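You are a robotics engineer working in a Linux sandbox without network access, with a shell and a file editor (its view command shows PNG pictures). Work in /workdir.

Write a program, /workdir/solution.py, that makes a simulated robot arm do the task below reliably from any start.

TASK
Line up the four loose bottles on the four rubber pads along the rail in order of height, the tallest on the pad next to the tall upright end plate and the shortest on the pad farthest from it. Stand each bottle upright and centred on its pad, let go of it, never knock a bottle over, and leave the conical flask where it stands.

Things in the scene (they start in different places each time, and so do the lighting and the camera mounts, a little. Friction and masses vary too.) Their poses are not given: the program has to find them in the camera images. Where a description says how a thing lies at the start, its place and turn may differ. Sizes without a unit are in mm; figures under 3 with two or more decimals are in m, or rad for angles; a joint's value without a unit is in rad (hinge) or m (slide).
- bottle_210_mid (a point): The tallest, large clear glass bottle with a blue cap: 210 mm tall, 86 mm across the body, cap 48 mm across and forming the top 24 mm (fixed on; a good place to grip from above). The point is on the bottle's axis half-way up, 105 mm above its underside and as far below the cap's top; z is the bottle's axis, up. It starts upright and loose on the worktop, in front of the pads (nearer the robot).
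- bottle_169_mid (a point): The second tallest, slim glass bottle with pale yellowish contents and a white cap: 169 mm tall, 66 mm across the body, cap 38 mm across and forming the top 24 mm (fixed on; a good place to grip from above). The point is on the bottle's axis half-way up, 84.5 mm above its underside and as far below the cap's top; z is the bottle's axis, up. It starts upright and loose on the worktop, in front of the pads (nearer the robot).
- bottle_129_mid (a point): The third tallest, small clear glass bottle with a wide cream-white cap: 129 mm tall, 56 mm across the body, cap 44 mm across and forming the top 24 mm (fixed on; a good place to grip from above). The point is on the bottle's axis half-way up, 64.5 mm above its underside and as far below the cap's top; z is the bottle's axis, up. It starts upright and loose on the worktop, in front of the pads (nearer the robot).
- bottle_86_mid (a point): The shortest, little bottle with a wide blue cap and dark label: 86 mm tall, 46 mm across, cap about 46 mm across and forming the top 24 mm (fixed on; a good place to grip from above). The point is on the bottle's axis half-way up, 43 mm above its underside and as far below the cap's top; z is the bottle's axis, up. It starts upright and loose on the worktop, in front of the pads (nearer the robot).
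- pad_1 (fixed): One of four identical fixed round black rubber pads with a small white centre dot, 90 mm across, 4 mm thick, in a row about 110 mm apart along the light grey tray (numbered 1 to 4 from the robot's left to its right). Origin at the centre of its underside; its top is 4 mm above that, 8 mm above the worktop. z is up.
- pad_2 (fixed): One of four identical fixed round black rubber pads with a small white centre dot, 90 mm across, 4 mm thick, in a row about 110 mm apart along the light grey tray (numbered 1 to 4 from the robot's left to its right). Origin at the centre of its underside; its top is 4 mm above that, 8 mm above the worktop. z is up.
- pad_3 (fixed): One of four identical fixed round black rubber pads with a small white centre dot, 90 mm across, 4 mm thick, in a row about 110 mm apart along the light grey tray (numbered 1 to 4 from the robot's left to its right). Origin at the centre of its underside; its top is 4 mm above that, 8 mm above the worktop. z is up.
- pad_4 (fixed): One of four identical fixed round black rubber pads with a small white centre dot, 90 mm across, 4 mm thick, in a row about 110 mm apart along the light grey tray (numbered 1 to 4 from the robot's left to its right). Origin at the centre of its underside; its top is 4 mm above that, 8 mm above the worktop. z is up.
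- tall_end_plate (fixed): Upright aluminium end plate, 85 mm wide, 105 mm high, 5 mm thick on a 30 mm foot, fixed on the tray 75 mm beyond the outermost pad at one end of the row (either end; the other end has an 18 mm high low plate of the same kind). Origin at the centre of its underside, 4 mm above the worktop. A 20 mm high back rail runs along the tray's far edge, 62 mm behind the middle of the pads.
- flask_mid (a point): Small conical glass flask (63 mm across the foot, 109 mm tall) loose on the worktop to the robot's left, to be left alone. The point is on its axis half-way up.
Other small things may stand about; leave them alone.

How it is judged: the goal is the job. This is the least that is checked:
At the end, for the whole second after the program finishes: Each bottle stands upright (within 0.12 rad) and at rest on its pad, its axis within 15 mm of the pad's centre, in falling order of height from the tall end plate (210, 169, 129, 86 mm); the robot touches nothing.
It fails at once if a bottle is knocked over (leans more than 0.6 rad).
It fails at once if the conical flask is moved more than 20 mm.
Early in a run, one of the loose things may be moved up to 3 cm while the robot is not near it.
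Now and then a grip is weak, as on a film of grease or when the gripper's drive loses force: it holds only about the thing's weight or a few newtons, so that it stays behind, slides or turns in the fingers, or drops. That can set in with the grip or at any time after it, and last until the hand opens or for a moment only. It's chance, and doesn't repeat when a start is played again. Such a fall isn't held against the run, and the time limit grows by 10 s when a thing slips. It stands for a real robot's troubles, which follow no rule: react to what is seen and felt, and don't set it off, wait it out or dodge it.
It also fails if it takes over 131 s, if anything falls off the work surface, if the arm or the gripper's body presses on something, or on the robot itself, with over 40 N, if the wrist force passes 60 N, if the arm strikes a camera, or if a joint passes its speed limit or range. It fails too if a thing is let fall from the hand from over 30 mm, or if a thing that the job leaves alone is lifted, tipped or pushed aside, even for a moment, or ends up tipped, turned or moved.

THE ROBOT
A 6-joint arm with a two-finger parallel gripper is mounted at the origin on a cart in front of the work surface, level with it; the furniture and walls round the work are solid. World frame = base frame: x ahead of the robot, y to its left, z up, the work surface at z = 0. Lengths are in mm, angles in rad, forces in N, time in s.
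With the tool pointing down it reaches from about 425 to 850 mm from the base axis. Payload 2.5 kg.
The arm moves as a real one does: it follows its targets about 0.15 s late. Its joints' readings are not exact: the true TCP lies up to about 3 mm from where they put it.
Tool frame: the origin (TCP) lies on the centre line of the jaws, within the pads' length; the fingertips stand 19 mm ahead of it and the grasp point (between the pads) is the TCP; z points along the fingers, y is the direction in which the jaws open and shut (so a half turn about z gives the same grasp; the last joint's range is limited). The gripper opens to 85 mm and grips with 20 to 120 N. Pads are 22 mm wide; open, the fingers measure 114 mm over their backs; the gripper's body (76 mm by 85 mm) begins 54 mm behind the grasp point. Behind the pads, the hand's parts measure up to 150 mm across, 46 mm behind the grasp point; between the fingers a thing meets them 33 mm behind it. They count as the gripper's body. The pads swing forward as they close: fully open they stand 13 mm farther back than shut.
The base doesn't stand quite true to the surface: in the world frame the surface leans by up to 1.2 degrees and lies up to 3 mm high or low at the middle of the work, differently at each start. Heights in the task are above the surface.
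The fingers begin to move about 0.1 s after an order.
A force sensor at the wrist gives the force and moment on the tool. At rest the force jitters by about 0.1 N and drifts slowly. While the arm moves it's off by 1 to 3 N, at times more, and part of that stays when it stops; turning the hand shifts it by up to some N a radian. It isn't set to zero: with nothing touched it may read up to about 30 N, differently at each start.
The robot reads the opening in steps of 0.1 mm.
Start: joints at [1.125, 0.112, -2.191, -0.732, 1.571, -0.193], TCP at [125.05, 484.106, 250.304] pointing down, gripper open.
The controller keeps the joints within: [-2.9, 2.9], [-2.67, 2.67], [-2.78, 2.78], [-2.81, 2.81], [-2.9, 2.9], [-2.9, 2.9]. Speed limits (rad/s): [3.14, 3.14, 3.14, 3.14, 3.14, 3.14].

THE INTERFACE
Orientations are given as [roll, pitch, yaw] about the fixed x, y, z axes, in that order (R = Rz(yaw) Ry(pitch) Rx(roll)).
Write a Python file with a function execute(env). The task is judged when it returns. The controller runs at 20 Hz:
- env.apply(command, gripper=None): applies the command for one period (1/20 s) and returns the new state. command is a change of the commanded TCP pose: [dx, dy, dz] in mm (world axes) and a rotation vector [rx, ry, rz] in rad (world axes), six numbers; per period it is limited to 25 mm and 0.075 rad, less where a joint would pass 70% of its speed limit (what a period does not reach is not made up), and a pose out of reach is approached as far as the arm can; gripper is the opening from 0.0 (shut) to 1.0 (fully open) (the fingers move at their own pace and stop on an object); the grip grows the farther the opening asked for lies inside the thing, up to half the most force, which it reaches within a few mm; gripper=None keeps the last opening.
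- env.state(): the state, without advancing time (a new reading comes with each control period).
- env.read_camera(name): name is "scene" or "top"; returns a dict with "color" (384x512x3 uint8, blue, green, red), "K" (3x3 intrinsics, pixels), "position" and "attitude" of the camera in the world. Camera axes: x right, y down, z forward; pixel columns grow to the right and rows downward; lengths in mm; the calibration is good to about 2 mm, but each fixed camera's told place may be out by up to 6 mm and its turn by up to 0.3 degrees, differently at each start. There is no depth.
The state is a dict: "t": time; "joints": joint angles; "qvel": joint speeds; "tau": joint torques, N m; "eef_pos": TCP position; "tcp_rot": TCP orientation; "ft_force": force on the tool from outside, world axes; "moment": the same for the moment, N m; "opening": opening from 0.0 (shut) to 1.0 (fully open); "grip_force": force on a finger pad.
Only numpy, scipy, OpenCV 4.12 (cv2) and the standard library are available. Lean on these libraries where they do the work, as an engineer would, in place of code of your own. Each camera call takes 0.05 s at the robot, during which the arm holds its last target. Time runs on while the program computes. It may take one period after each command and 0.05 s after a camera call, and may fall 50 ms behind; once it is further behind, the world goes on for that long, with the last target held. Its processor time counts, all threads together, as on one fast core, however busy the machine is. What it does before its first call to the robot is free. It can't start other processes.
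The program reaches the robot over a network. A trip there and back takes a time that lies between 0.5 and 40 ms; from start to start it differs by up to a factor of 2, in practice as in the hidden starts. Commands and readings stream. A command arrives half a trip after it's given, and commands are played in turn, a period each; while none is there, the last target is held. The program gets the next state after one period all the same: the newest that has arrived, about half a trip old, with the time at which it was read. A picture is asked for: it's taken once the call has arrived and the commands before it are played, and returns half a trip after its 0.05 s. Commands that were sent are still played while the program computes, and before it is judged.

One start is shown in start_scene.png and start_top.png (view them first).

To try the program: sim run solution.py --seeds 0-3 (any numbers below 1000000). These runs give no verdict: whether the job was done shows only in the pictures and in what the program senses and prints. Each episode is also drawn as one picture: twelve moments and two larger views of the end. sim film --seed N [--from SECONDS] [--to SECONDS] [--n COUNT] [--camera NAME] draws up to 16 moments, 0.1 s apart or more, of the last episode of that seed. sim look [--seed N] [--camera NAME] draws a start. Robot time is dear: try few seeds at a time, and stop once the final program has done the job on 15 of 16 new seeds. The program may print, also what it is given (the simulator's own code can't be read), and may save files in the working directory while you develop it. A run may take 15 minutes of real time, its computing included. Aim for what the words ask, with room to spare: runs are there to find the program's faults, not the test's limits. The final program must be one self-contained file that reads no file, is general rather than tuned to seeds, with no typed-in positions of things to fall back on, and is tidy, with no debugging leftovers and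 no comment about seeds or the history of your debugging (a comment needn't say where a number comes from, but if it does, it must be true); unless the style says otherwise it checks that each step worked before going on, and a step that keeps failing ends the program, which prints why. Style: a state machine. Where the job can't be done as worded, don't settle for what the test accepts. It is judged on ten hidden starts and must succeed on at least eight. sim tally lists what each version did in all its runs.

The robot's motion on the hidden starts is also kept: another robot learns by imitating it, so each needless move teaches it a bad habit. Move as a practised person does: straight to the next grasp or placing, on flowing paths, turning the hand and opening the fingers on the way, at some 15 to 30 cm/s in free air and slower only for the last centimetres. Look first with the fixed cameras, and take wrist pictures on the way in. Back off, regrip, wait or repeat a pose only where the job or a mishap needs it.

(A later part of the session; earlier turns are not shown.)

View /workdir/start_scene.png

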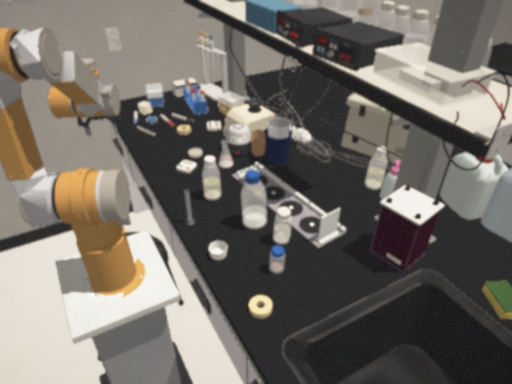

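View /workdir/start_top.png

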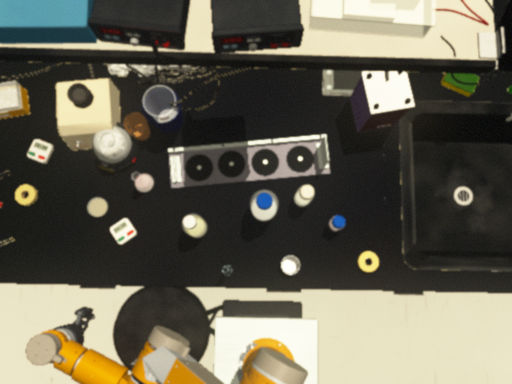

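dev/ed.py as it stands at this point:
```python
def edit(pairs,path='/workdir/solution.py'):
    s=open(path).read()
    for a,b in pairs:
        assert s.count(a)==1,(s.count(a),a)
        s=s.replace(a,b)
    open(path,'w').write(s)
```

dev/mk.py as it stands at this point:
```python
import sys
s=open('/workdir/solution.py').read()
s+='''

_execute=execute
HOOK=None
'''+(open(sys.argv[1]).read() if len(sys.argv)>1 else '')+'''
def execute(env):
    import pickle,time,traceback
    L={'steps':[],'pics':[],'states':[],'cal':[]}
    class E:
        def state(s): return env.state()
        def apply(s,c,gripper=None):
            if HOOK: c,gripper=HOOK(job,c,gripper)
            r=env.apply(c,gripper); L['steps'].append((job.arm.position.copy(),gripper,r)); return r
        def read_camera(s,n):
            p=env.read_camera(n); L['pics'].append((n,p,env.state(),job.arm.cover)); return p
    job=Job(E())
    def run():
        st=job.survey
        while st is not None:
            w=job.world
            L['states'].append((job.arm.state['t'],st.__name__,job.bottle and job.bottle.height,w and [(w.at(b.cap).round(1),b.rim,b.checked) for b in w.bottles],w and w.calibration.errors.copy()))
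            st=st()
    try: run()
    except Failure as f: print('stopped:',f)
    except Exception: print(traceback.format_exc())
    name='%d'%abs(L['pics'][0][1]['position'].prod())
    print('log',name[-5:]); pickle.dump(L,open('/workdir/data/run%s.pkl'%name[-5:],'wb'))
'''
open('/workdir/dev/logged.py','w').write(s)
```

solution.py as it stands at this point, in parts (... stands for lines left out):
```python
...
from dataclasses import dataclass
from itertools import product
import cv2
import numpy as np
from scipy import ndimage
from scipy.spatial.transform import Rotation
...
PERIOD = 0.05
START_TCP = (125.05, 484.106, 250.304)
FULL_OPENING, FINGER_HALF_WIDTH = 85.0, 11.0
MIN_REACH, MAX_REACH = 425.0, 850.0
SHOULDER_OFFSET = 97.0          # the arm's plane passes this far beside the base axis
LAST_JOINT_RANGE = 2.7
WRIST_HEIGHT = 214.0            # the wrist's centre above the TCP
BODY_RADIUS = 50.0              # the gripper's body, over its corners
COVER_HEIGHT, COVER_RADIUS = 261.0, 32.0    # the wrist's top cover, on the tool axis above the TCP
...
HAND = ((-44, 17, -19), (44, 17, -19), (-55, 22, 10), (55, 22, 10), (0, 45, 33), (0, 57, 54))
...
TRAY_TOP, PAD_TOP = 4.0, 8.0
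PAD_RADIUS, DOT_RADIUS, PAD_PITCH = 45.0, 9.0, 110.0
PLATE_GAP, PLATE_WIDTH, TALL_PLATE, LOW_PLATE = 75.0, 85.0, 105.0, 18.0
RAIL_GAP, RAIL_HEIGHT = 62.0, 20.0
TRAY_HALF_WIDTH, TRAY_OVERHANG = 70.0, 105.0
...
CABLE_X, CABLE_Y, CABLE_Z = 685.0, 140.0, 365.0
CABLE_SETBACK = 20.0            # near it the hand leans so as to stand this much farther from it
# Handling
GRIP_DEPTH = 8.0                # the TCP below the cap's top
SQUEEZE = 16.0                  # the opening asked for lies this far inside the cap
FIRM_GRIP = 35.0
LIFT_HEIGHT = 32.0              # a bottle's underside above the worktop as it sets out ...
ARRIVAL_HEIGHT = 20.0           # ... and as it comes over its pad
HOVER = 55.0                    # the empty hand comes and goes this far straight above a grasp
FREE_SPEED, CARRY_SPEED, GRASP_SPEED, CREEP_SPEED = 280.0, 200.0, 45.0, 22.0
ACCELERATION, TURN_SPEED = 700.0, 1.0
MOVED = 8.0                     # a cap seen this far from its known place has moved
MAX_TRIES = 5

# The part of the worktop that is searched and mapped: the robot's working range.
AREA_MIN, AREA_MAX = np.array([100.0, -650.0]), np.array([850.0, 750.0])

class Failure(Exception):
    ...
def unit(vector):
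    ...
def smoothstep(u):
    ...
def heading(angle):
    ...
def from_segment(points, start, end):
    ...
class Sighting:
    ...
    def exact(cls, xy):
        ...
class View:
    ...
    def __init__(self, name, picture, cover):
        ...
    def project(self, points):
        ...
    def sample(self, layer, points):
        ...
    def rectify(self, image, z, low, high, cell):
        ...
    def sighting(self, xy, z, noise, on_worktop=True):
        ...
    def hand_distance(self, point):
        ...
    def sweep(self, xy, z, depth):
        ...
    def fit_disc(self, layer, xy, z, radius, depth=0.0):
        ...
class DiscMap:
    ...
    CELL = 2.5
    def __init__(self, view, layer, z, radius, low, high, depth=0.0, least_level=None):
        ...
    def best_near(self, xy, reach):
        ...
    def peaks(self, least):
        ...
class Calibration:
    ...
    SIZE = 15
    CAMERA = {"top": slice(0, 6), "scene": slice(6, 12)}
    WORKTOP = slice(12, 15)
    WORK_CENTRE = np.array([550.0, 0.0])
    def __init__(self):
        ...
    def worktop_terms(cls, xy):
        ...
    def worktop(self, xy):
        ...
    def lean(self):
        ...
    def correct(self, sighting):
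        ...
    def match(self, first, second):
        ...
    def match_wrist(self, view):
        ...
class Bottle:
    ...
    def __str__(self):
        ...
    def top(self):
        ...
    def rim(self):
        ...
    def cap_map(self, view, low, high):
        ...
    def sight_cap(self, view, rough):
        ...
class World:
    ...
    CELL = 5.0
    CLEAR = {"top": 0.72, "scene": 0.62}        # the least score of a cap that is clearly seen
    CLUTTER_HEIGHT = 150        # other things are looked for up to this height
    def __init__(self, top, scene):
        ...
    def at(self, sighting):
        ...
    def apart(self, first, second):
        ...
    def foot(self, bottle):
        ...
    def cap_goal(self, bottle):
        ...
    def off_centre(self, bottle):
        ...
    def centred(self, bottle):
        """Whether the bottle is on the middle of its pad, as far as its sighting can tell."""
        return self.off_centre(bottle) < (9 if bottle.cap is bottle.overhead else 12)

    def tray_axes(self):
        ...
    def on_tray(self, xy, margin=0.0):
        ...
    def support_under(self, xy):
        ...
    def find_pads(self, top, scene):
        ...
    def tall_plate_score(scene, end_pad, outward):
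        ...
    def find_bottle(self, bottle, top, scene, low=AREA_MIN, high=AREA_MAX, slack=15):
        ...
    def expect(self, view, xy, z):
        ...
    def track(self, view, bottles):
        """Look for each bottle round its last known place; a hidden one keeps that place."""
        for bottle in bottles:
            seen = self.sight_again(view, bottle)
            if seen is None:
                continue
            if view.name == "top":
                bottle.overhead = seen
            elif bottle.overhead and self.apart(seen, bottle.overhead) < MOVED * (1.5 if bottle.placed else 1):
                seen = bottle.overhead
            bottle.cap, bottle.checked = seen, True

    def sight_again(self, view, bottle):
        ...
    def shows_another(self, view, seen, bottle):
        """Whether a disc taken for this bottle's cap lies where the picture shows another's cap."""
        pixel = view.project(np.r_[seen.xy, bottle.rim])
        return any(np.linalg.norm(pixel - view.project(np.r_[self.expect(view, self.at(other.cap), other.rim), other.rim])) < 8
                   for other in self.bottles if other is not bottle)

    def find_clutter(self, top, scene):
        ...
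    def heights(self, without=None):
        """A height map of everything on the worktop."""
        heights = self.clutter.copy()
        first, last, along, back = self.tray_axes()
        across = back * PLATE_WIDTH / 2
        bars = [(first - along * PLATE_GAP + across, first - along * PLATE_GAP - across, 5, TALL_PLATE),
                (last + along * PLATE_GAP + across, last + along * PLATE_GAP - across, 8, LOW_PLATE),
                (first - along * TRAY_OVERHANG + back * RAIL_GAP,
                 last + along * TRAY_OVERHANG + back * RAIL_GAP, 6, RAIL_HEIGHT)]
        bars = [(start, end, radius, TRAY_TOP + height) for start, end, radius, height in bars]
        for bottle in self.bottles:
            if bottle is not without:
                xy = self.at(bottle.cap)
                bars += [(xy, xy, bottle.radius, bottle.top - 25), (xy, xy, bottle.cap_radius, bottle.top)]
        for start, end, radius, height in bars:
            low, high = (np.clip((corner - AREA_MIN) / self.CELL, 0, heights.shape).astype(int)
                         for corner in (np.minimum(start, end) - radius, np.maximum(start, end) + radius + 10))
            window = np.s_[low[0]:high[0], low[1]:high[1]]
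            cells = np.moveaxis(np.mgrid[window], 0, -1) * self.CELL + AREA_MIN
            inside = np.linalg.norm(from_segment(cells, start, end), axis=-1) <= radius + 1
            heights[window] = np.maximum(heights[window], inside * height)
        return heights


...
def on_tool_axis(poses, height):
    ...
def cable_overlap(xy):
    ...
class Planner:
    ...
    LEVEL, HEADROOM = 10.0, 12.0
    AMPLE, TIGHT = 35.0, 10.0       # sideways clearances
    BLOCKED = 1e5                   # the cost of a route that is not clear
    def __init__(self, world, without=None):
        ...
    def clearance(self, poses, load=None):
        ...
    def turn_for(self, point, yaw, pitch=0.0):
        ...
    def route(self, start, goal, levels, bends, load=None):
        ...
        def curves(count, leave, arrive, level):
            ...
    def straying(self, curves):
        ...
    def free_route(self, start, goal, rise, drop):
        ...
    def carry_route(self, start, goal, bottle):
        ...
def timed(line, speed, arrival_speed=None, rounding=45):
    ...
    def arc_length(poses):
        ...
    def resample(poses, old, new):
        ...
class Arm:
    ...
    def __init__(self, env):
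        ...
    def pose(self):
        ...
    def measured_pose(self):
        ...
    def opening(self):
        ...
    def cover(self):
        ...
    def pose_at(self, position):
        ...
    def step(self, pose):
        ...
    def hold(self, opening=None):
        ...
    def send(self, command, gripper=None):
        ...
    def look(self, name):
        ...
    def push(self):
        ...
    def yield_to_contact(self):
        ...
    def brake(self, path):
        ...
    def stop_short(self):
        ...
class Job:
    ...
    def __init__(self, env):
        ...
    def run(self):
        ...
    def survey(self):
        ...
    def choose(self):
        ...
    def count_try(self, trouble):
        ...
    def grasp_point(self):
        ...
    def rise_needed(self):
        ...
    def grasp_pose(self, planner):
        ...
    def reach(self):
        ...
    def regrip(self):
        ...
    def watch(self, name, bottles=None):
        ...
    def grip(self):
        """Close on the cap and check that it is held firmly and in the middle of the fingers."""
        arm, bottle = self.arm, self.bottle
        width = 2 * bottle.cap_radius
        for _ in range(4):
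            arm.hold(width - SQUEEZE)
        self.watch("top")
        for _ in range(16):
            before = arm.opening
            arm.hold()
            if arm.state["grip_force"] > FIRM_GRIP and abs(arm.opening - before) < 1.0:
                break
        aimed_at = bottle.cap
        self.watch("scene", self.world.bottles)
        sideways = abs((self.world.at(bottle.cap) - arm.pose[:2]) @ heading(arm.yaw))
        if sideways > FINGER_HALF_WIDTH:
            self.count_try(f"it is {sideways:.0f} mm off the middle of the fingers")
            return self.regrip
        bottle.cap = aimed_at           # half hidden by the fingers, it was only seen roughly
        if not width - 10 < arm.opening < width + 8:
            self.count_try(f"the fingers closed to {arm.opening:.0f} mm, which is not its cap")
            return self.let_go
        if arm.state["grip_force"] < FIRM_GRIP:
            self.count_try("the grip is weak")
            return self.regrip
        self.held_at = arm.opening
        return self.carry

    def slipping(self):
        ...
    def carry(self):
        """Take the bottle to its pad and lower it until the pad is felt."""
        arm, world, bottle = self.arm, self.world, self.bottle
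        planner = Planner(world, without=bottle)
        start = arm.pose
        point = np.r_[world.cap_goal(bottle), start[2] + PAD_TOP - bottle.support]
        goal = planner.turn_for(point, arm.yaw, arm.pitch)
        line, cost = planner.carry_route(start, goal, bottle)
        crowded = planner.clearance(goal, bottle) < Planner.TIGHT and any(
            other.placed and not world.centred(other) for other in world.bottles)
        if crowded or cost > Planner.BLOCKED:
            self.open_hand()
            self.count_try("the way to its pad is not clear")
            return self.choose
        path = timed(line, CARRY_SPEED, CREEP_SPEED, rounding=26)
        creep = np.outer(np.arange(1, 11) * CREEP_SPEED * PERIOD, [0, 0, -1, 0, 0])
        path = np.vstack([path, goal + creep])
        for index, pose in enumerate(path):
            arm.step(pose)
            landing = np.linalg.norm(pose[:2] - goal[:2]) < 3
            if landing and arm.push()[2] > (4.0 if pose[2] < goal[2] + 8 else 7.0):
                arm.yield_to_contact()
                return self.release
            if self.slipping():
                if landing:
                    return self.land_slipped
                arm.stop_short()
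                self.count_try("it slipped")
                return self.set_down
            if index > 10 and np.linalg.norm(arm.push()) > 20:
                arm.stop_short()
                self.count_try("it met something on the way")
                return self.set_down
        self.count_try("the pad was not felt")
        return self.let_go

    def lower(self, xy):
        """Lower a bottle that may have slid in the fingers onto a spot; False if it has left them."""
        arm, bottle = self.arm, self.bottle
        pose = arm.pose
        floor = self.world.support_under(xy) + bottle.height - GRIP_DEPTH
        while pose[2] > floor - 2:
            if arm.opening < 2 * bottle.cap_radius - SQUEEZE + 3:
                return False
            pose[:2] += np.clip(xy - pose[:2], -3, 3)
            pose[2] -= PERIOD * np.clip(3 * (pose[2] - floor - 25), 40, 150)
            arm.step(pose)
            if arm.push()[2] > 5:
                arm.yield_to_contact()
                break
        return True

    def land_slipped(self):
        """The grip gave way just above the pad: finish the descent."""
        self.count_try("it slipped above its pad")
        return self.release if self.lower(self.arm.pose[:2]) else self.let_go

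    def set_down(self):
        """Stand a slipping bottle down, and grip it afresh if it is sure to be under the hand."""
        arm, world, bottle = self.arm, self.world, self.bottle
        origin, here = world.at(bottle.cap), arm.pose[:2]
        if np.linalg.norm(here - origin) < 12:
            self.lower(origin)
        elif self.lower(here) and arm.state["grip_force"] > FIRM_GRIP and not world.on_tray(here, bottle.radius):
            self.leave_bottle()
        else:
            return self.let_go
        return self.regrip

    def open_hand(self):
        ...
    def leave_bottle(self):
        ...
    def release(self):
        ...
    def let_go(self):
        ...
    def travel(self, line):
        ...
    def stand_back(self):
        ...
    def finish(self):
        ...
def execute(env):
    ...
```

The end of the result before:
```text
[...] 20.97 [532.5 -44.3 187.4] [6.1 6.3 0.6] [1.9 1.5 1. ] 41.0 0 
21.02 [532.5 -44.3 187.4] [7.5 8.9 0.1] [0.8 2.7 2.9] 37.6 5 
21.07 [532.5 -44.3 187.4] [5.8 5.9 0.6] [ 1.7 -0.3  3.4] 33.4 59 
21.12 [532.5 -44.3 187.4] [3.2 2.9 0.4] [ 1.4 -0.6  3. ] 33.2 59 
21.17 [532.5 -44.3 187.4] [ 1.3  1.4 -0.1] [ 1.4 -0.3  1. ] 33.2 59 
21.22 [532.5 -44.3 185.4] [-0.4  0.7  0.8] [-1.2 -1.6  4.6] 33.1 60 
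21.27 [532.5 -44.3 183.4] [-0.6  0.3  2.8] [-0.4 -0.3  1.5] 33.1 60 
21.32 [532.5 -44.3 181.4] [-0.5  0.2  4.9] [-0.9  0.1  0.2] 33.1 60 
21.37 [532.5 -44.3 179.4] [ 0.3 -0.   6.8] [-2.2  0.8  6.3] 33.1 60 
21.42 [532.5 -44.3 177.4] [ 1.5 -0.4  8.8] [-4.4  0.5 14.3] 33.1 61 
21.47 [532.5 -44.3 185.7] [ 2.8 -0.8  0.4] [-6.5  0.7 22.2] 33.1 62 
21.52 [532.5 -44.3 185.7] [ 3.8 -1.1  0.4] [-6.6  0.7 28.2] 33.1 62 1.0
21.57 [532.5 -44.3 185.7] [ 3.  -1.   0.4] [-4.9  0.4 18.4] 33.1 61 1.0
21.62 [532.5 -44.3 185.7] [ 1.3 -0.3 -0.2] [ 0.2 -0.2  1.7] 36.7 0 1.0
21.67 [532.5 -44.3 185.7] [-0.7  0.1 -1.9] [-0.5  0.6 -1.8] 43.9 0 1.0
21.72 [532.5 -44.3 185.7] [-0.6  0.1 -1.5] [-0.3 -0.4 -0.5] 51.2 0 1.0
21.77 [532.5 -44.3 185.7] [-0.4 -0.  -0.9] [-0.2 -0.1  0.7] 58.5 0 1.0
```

```bash
cd /workdir/dev && python3 - <<'E'
from ed import edit
edit([
('''                self.count_try("it slipped")
                return self.set_down
''','''                self.count_try("it slipped")
                caught = arm.state["grip_force"] > FIRM_GRIP and arm.opening > self.held_at - 6
                return self.nurse if caught and world.on_tray(arm.pose[:2], bottle.radius) else self.set_down
'''),
('''np.clip(3 * (pose[2] - floor - 25), 40, 150)
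            arm.step(pose)
            if arm.push()[2] > 5:''','''np.clip(3 * (pose[2] - floor - 28), CREEP_SPEED, 150)
            arm.step(pose)
            if arm.push()[2] > 4:'''),
('''    def set_down(self):
''','''    def nurse(self):
        """Take a bottle that was caught again gently on to its pad: on the tray's steps it would topple."""
        arm, world, bottle = self.arm, self.world, self.bottle
        lifted = arm.pose + [0, 0, PAD_TOP + 4, 0, 0]
        goal = np.r_[world.cap_goal(bottle), lifted[2:]]
        level = np.linspace(arm.pose, np.r_[goal[:2], arm.pose[2:]], 20)
        if Planner(world, without=bottle).clearance(level, bottle).min() < 3:
            return self.set_down
        for pose in timed(np.array([arm.pose, lifted, goal]), NURSE_SPEED, rounding=8):
            arm.step(pose)
            if arm.state["grip_force"] < FIRM_GRIP or np.linalg.norm(arm.push()) > 15:
                arm.stop_short()
                return self.set_down
        return self.release if self.lower(goal[:2]) else self.let_go

    def set_down(self):
'''),
('''FREE_SPEED, CARRY_SPEED, GRASP_SPEED, CREEP_SPEED = 280.0, 200.0, 45.0, 22.0
''','''FREE_SPEED, CARRY_SPEED, NURSE_SPEED = 280.0, 200.0, 80.0
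GRASP_SPEED, CREEP_SPEED = 45.0, 22.0
'''),
])
E
cd /workdir && python3 dev/mk.py dev/hook.py && sim run dev/logged.py --seeds 7-8
```

```text
seed 7: ran (42.32 s, 0.29 s of it while the program computed)
  peaks (forces smoothed over 0.04 s; joint_speed as a share of its limit): {'wrist_N': 17.16, 'joint_speed': 0.45}
  printed:
    the 210 mm bottle: it slipped (t = 4.6 s)
    DROP 210 [556. 101.] speed 199
    the 210 mm bottle: it slipped (t = 7.5 s)
    DROP 169 [533. -44.] speed 197
    the 169 mm bottle: it slipped (t = 14.2 s)
    DROP 129 [570. -95.] speed 182
    the 129 mm bottle: it slipped (t = 22.4 s)
    the 169 mm bottle: it stands 12 mm off its pad's centre (t = 24.3 s)
    DROP 86 [ 507. -113.] speed 198
    the 86 mm bottle: it slipped (t = 34.4 s)
    done; the bottles are seen 3.6, 3.4, 7.3, 2.9 mm off their pads' centres
    log 14798
seed 8: ran (48.17 s, 0.34 s of it while the program computed)
  peaks (forces smoothed over 0.04 s; joint_speed as a share of its limit): {'wrist_N': 12.82, 'joint_speed': 0.29}
  printed:
    the 210 mm bottle has moved 17 mm
    DROP 210 [541. 120.] speed 197
    the 210 mm bottle: it slipped (t = 6.1 s)
    DROP 169 [550. -25.] speed 197
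    the 169 mm bottle: it slipped (t = 12.8 s)
    the 210 mm bottle: it stands 13 mm off its pad's centre (t = 15.1 s)
    DROP 129 [597. -14.] speed 189
    the 129 mm bottle: it slipped (t = 29.1 s)
    DROP 86 [ 581. -182.] speed 198
    the 86 mm bottle: it slipped (t = 36.1 s)
    done; the bottles are seen 3.7, 2.4, 9.6, 1.2 mm off their pads' centres
    log 06612
seed 7 drawn, picture: /workdir/pics/film_40_7.png
seed 8 drawn, picture: /workdir/pics/film_40_8.png
2 run
```

```bash
cd /workdir/dev && python3 - <<'E'
from ed import edit
edit([
('(9 if bottle.cap is bottle.overhead else 12)','(9 if bottle.cap is bottle.overhead else 11)'),
('''        return any(np.linalg.norm(pixel - view.project(np.r_[self.expect(view, self.at(other.cap), other.rim), other.rim])) < 8
                   for other in self.bottles if other is not bottle)
''','''        caps = [np.r_[self.expect(view, self.at(other.cap), other.rim), other.rim]
                for other in self.bottles if other is not bottle]
        return np.linalg.norm(view.project(caps) - pixel, axis=1).min() < 8
'''),
('''            if arm.state["grip_force"] > FIRM_GRIP and abs(arm.opening - before) < 1.0:
                break
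''','''            firm = arm.state["grip_force"] > FIRM_GRIP and abs(arm.opening - before) < 1.0
            if firm or arm.opening < width - SQUEEZE + 3:
                break
'''),
])
E
cd /workdir; awk 'length>105{print FILENAME":"FNR": "length}' solution.py; python3 - <<'E'
import re,ast
s=open('/workdir/solution.py').read()
t=ast.parse(s)
names=set()
for n in ast.walk(t):
    if isinstance(n,(ast.FunctionDef,ast.ClassDef)): names.add(n.name)
    if isinstance(n,ast.Name) and isinstance(n.ctx,ast.Store): names.add(n.id)
    if isinstance(n,ast.Attribute) and isinstance(n.ctx,ast.Store): names.add(n.attr)
print([n for n in names if len(re.findall(r'\b'+n+r'\b',s))<2])
E
```

```text
solution.py:112: 107
solution.py:411: 108
solution.py:436: 111
solution.py:485: 106
solution.py:508: 107
solution.py:511: 111
solution.py:567: 110
solution.py:615: 107
solution.py:664: 106
solution.py:799: 108
solution.py:952: 109
solution.py:982: 108
solution.py:1002: 113
['execute', '__str__']
```

```bash
cd /workdir/dev && python3 - <<'E'
from ed import edit
edit([
('''            elif bottle.overhead and self.apart(seen, bottle.overhead) < MOVED * (1.5 if bottle.placed else 1):
                seen = bottle.overhead
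''','''            elif bottle.overhead:
                if self.apart(seen, bottle.overhead) < MOVED * (1.5 if bottle.placed else 1):
                    seen = bottle.overhead
'''),
('''        for start, end, radius, height in bars:
            low, high = (np.clip((corner - AREA_MIN) / self.CELL, 0, heights.shape).astype(int)
                         for corner in (np.minimum(start, end) - radius, np.maximum(start, end) + radius + 10))
''','''        for start, end, radius, height in bars:
            box = np.array([np.minimum(start, end) - radius, np.maximum(start, end) + radius + 10])
            low, high = np.clip((box - AREA_MIN) / self.CELL, 0, heights.shape).astype(int)
'''),
('''        elif self.lower(here) and arm.state["grip_force"] > FIRM_GRIP and not world.on_tray(here, bottle.radius):
''','''        elif (self.lower(here) and arm.state["grip_force"] > FIRM_GRIP
              and not world.on_tray(here, bottle.radius)):
'''),
('''                caught = arm.state["grip_force"] > FIRM_GRIP and arm.opening > self.held_at - 6
                return self.nurse if caught and world.on_tray(arm.pose[:2], bottle.radius) else self.set_down
''','''                caught = arm.state["grip_force"] > FIRM_GRIP and arm.opening > self.held_at - 6
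                over_tray = world.on_tray(arm.pose[:2], bottle.radius)
                return self.nurse if caught and over_tray else self.set_down
'''),
('''        """Take a bottle that was caught again gently on to its pad: on the tray's steps it would topple."""''',
 '''        """Take a bottle that was caught again on to its pad; left on the tray's edge it may topple."""'''),
])
E
cd /workdir && sim run solution.py --seeds 100-103
```

```text
seed 100: ran (26.77 s, 0.3 s of it while the program computed)
  peaks (forces smoothed over 0.04 s; joint_speed as a share of its limit): {'wrist_N': 17.27, 'joint_speed': 0.36}
  printed:
    done; the bottles are seen 0.4, 1.6, 1.1, 1.8 mm off their pads' centres
seed 101: ran (29.22 s, 0.3 s of it while the program computed)
  peaks (forces smoothed over 0.04 s; joint_speed as a share of its limit): {'wrist_N': 21.44, 'joint_speed': 0.32}
  printed:
    done; the bottles are seen 3.6, 2.4, 2.2, 3.4 mm off their pads' centres
seed 102: ran (30.5 s, 0.29 s of it while the program computed)
  peaks (forces smoothed over 0.04 s; joint_speed as a share of its limit): {'wrist_N': 14.09, 'joint_speed': 0.33}
  printed:
    the 210 mm bottle has moved 23 mm
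    the 86 mm bottle: it slipped (t = 23.3 s)
    done; the bottles are seen 2.9, 0.8, 0.7, 3.8 mm off their pads' centres
seed 103: ran (31.61 s, 0.31 s of it while the program computed)
  peaks (forces smoothed over 0.04 s; joint_speed as a share of its limit): {'wrist_N': 16.48, 'joint_speed': 0.41}
  printed:
    done; the bottles are seen 5.4, 0.6, 3.9, 2.7 mm off their pads' centres
seed 100 drawn, picture: /workdir/pics/film_44_100.png
seed 101 drawn, picture: /workdir/pics/film_44_101.png
seed 102 drawn, picture: /workdir/pics/film_44_102.png
seed 103 drawn, picture: /workdir/pics/film_44_103.png
4 run
```

View /workdir/pics/film_44_100.png

View /workdir/pics/film_44_101.png

View /workdir/pics/film_44_102.png

View /workdir/pics/film_44_103.png

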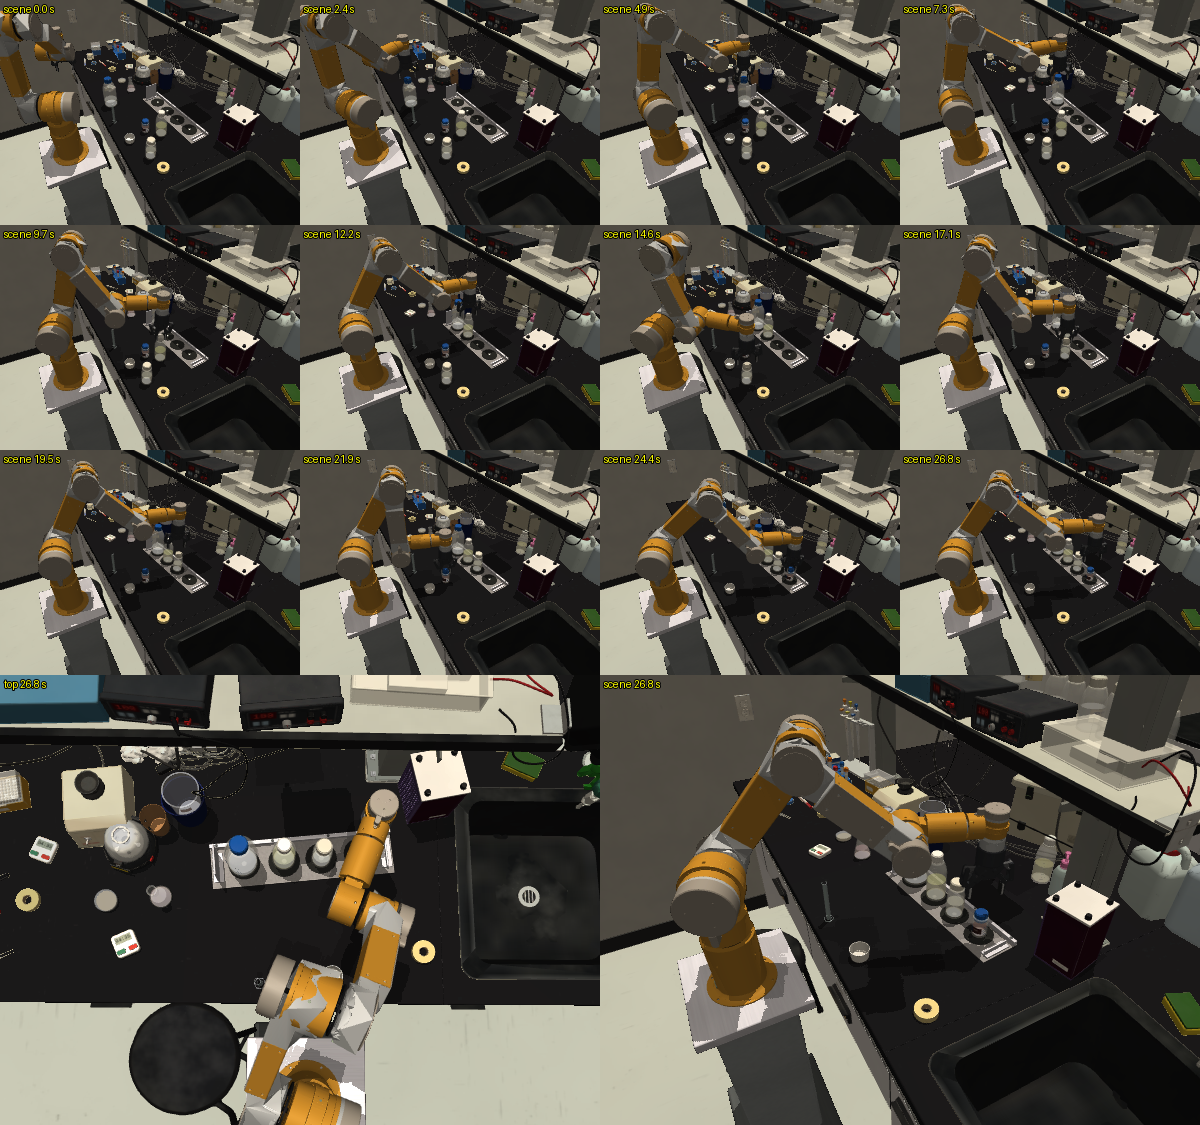

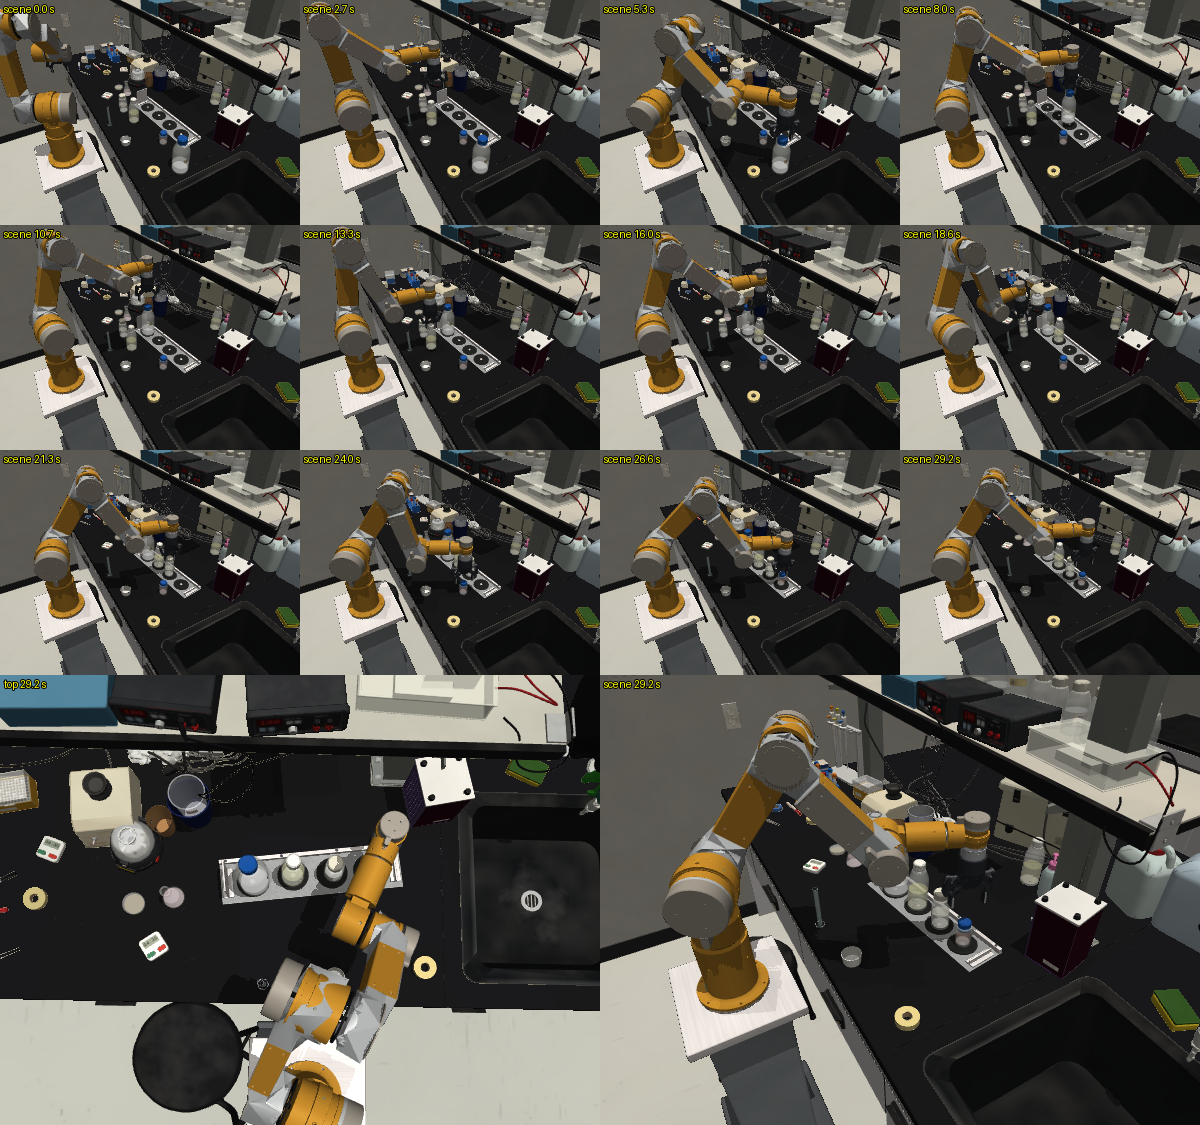

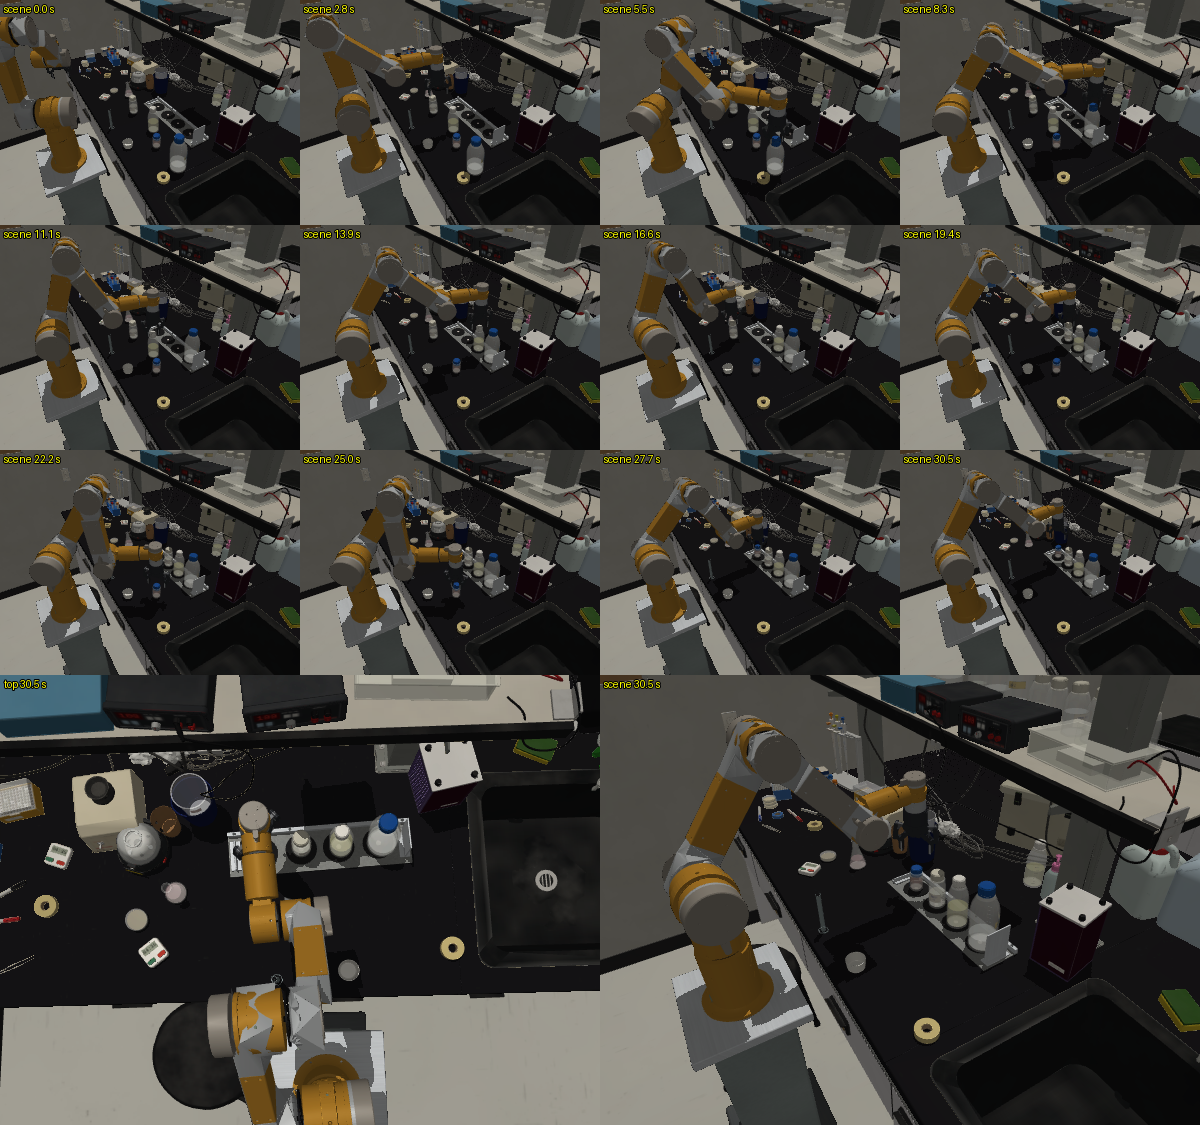

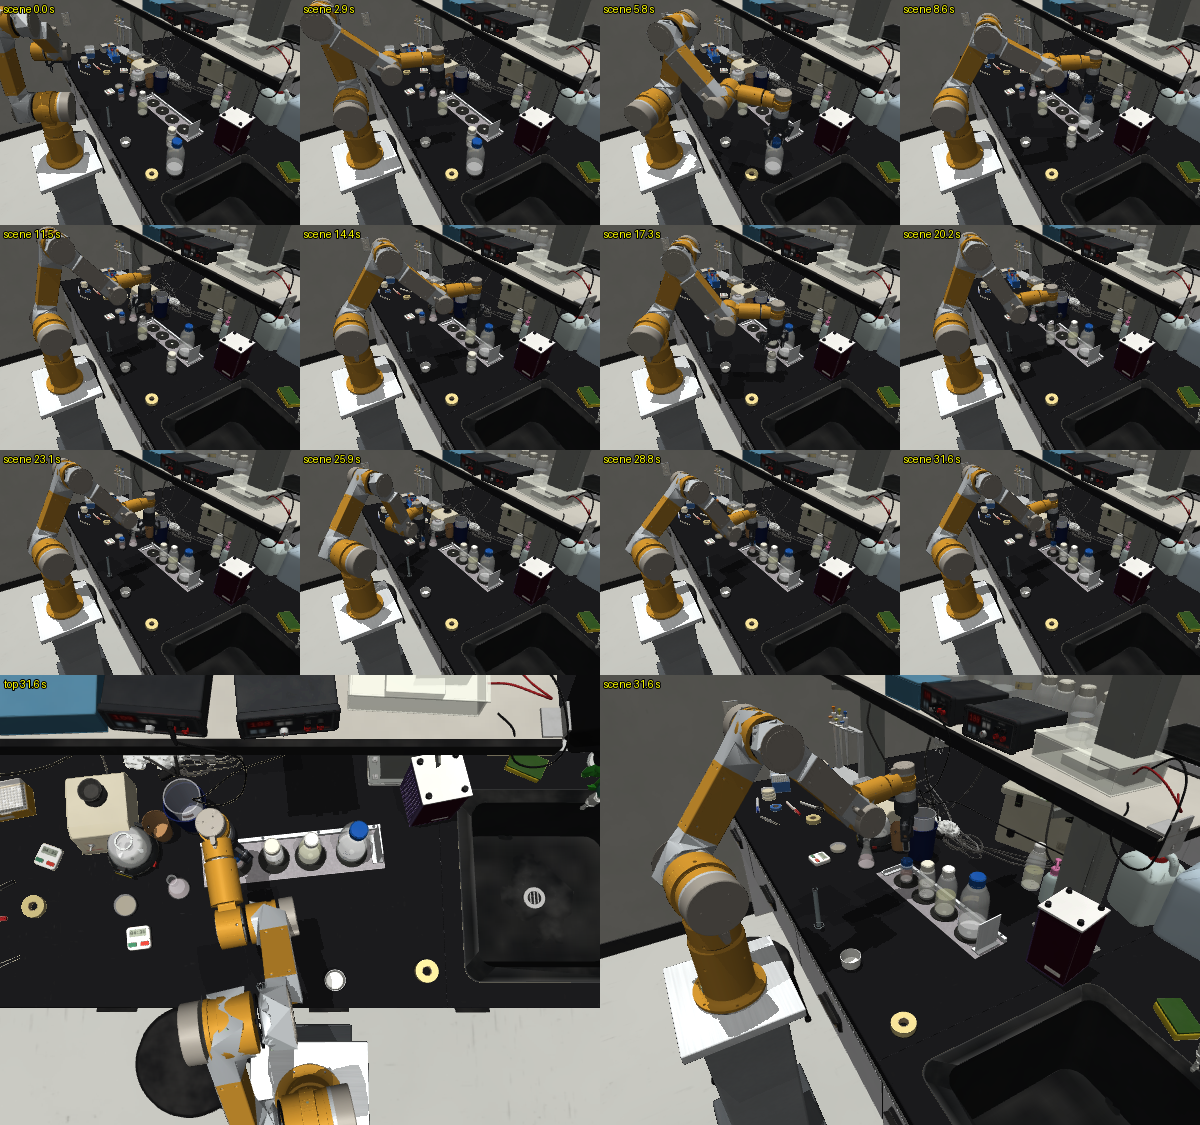

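```bash
cd /workdir && sim run solution.py --seeds 104-107
```

```text
seed 104: ran (28.11 s, 0.31 s of it while the program computed)
  peaks (forces smoothed over 0.04 s; joint_speed as a share of its limit): {'wrist_N': 25.18, 'joint_speed': 0.32}
  printed:
    done; the bottles are seen 0.4, 3.3, 1.6, 0.1 mm off their pads' centres
seed 105: ran (28.44 s, 0.29 s of it while the program computed)
  peaks (forces smoothed over 0.04 s; joint_speed as a share of its limit): {'wrist_N': 19.8, 'joint_speed': 0.33}
  printed:
    done; the bottles are seen 0.9, 3.9, 1.0, 0.6 mm off their pads' centres
seed 106: ran (27.17 s, 0.31 s of it while the program computed)
  peaks (forces smoothed over 0.04 s; joint_speed as a share of its limit): {'wrist_N': 20.56, 'joint_speed': 0.3}
  printed:
    done; the bottles are seen 3.3, 0.7, 4.1, 1.0 mm off their pads' centres
seed 107: ran (28.06 s, 0.3 s of it while the program computed)
  peaks (forces smoothed over 0.04 s; joint_speed as a share of its limit): {'wrist_N': 16.09, 'joint_speed': 0.33}
  printed:
    the 210 mm bottle has moved 23 mm
    the 210 mm bottle: the grasp is planned again (t = 3.7 s)
    done; the bottles are seen 3.0, 2.6, 2.4, 3.8 mm off their pads' centres
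seed 104 drawn, picture: /workdir/pics/film_48_104.png
seed 105 drawn, picture: /workdir/pics/film_48_105.png
seed 106 drawn, picture: /workdir/pics/film_48_106.png
seed 107 drawn, picture: /workdir/pics/film_48_107.png
4 run
```

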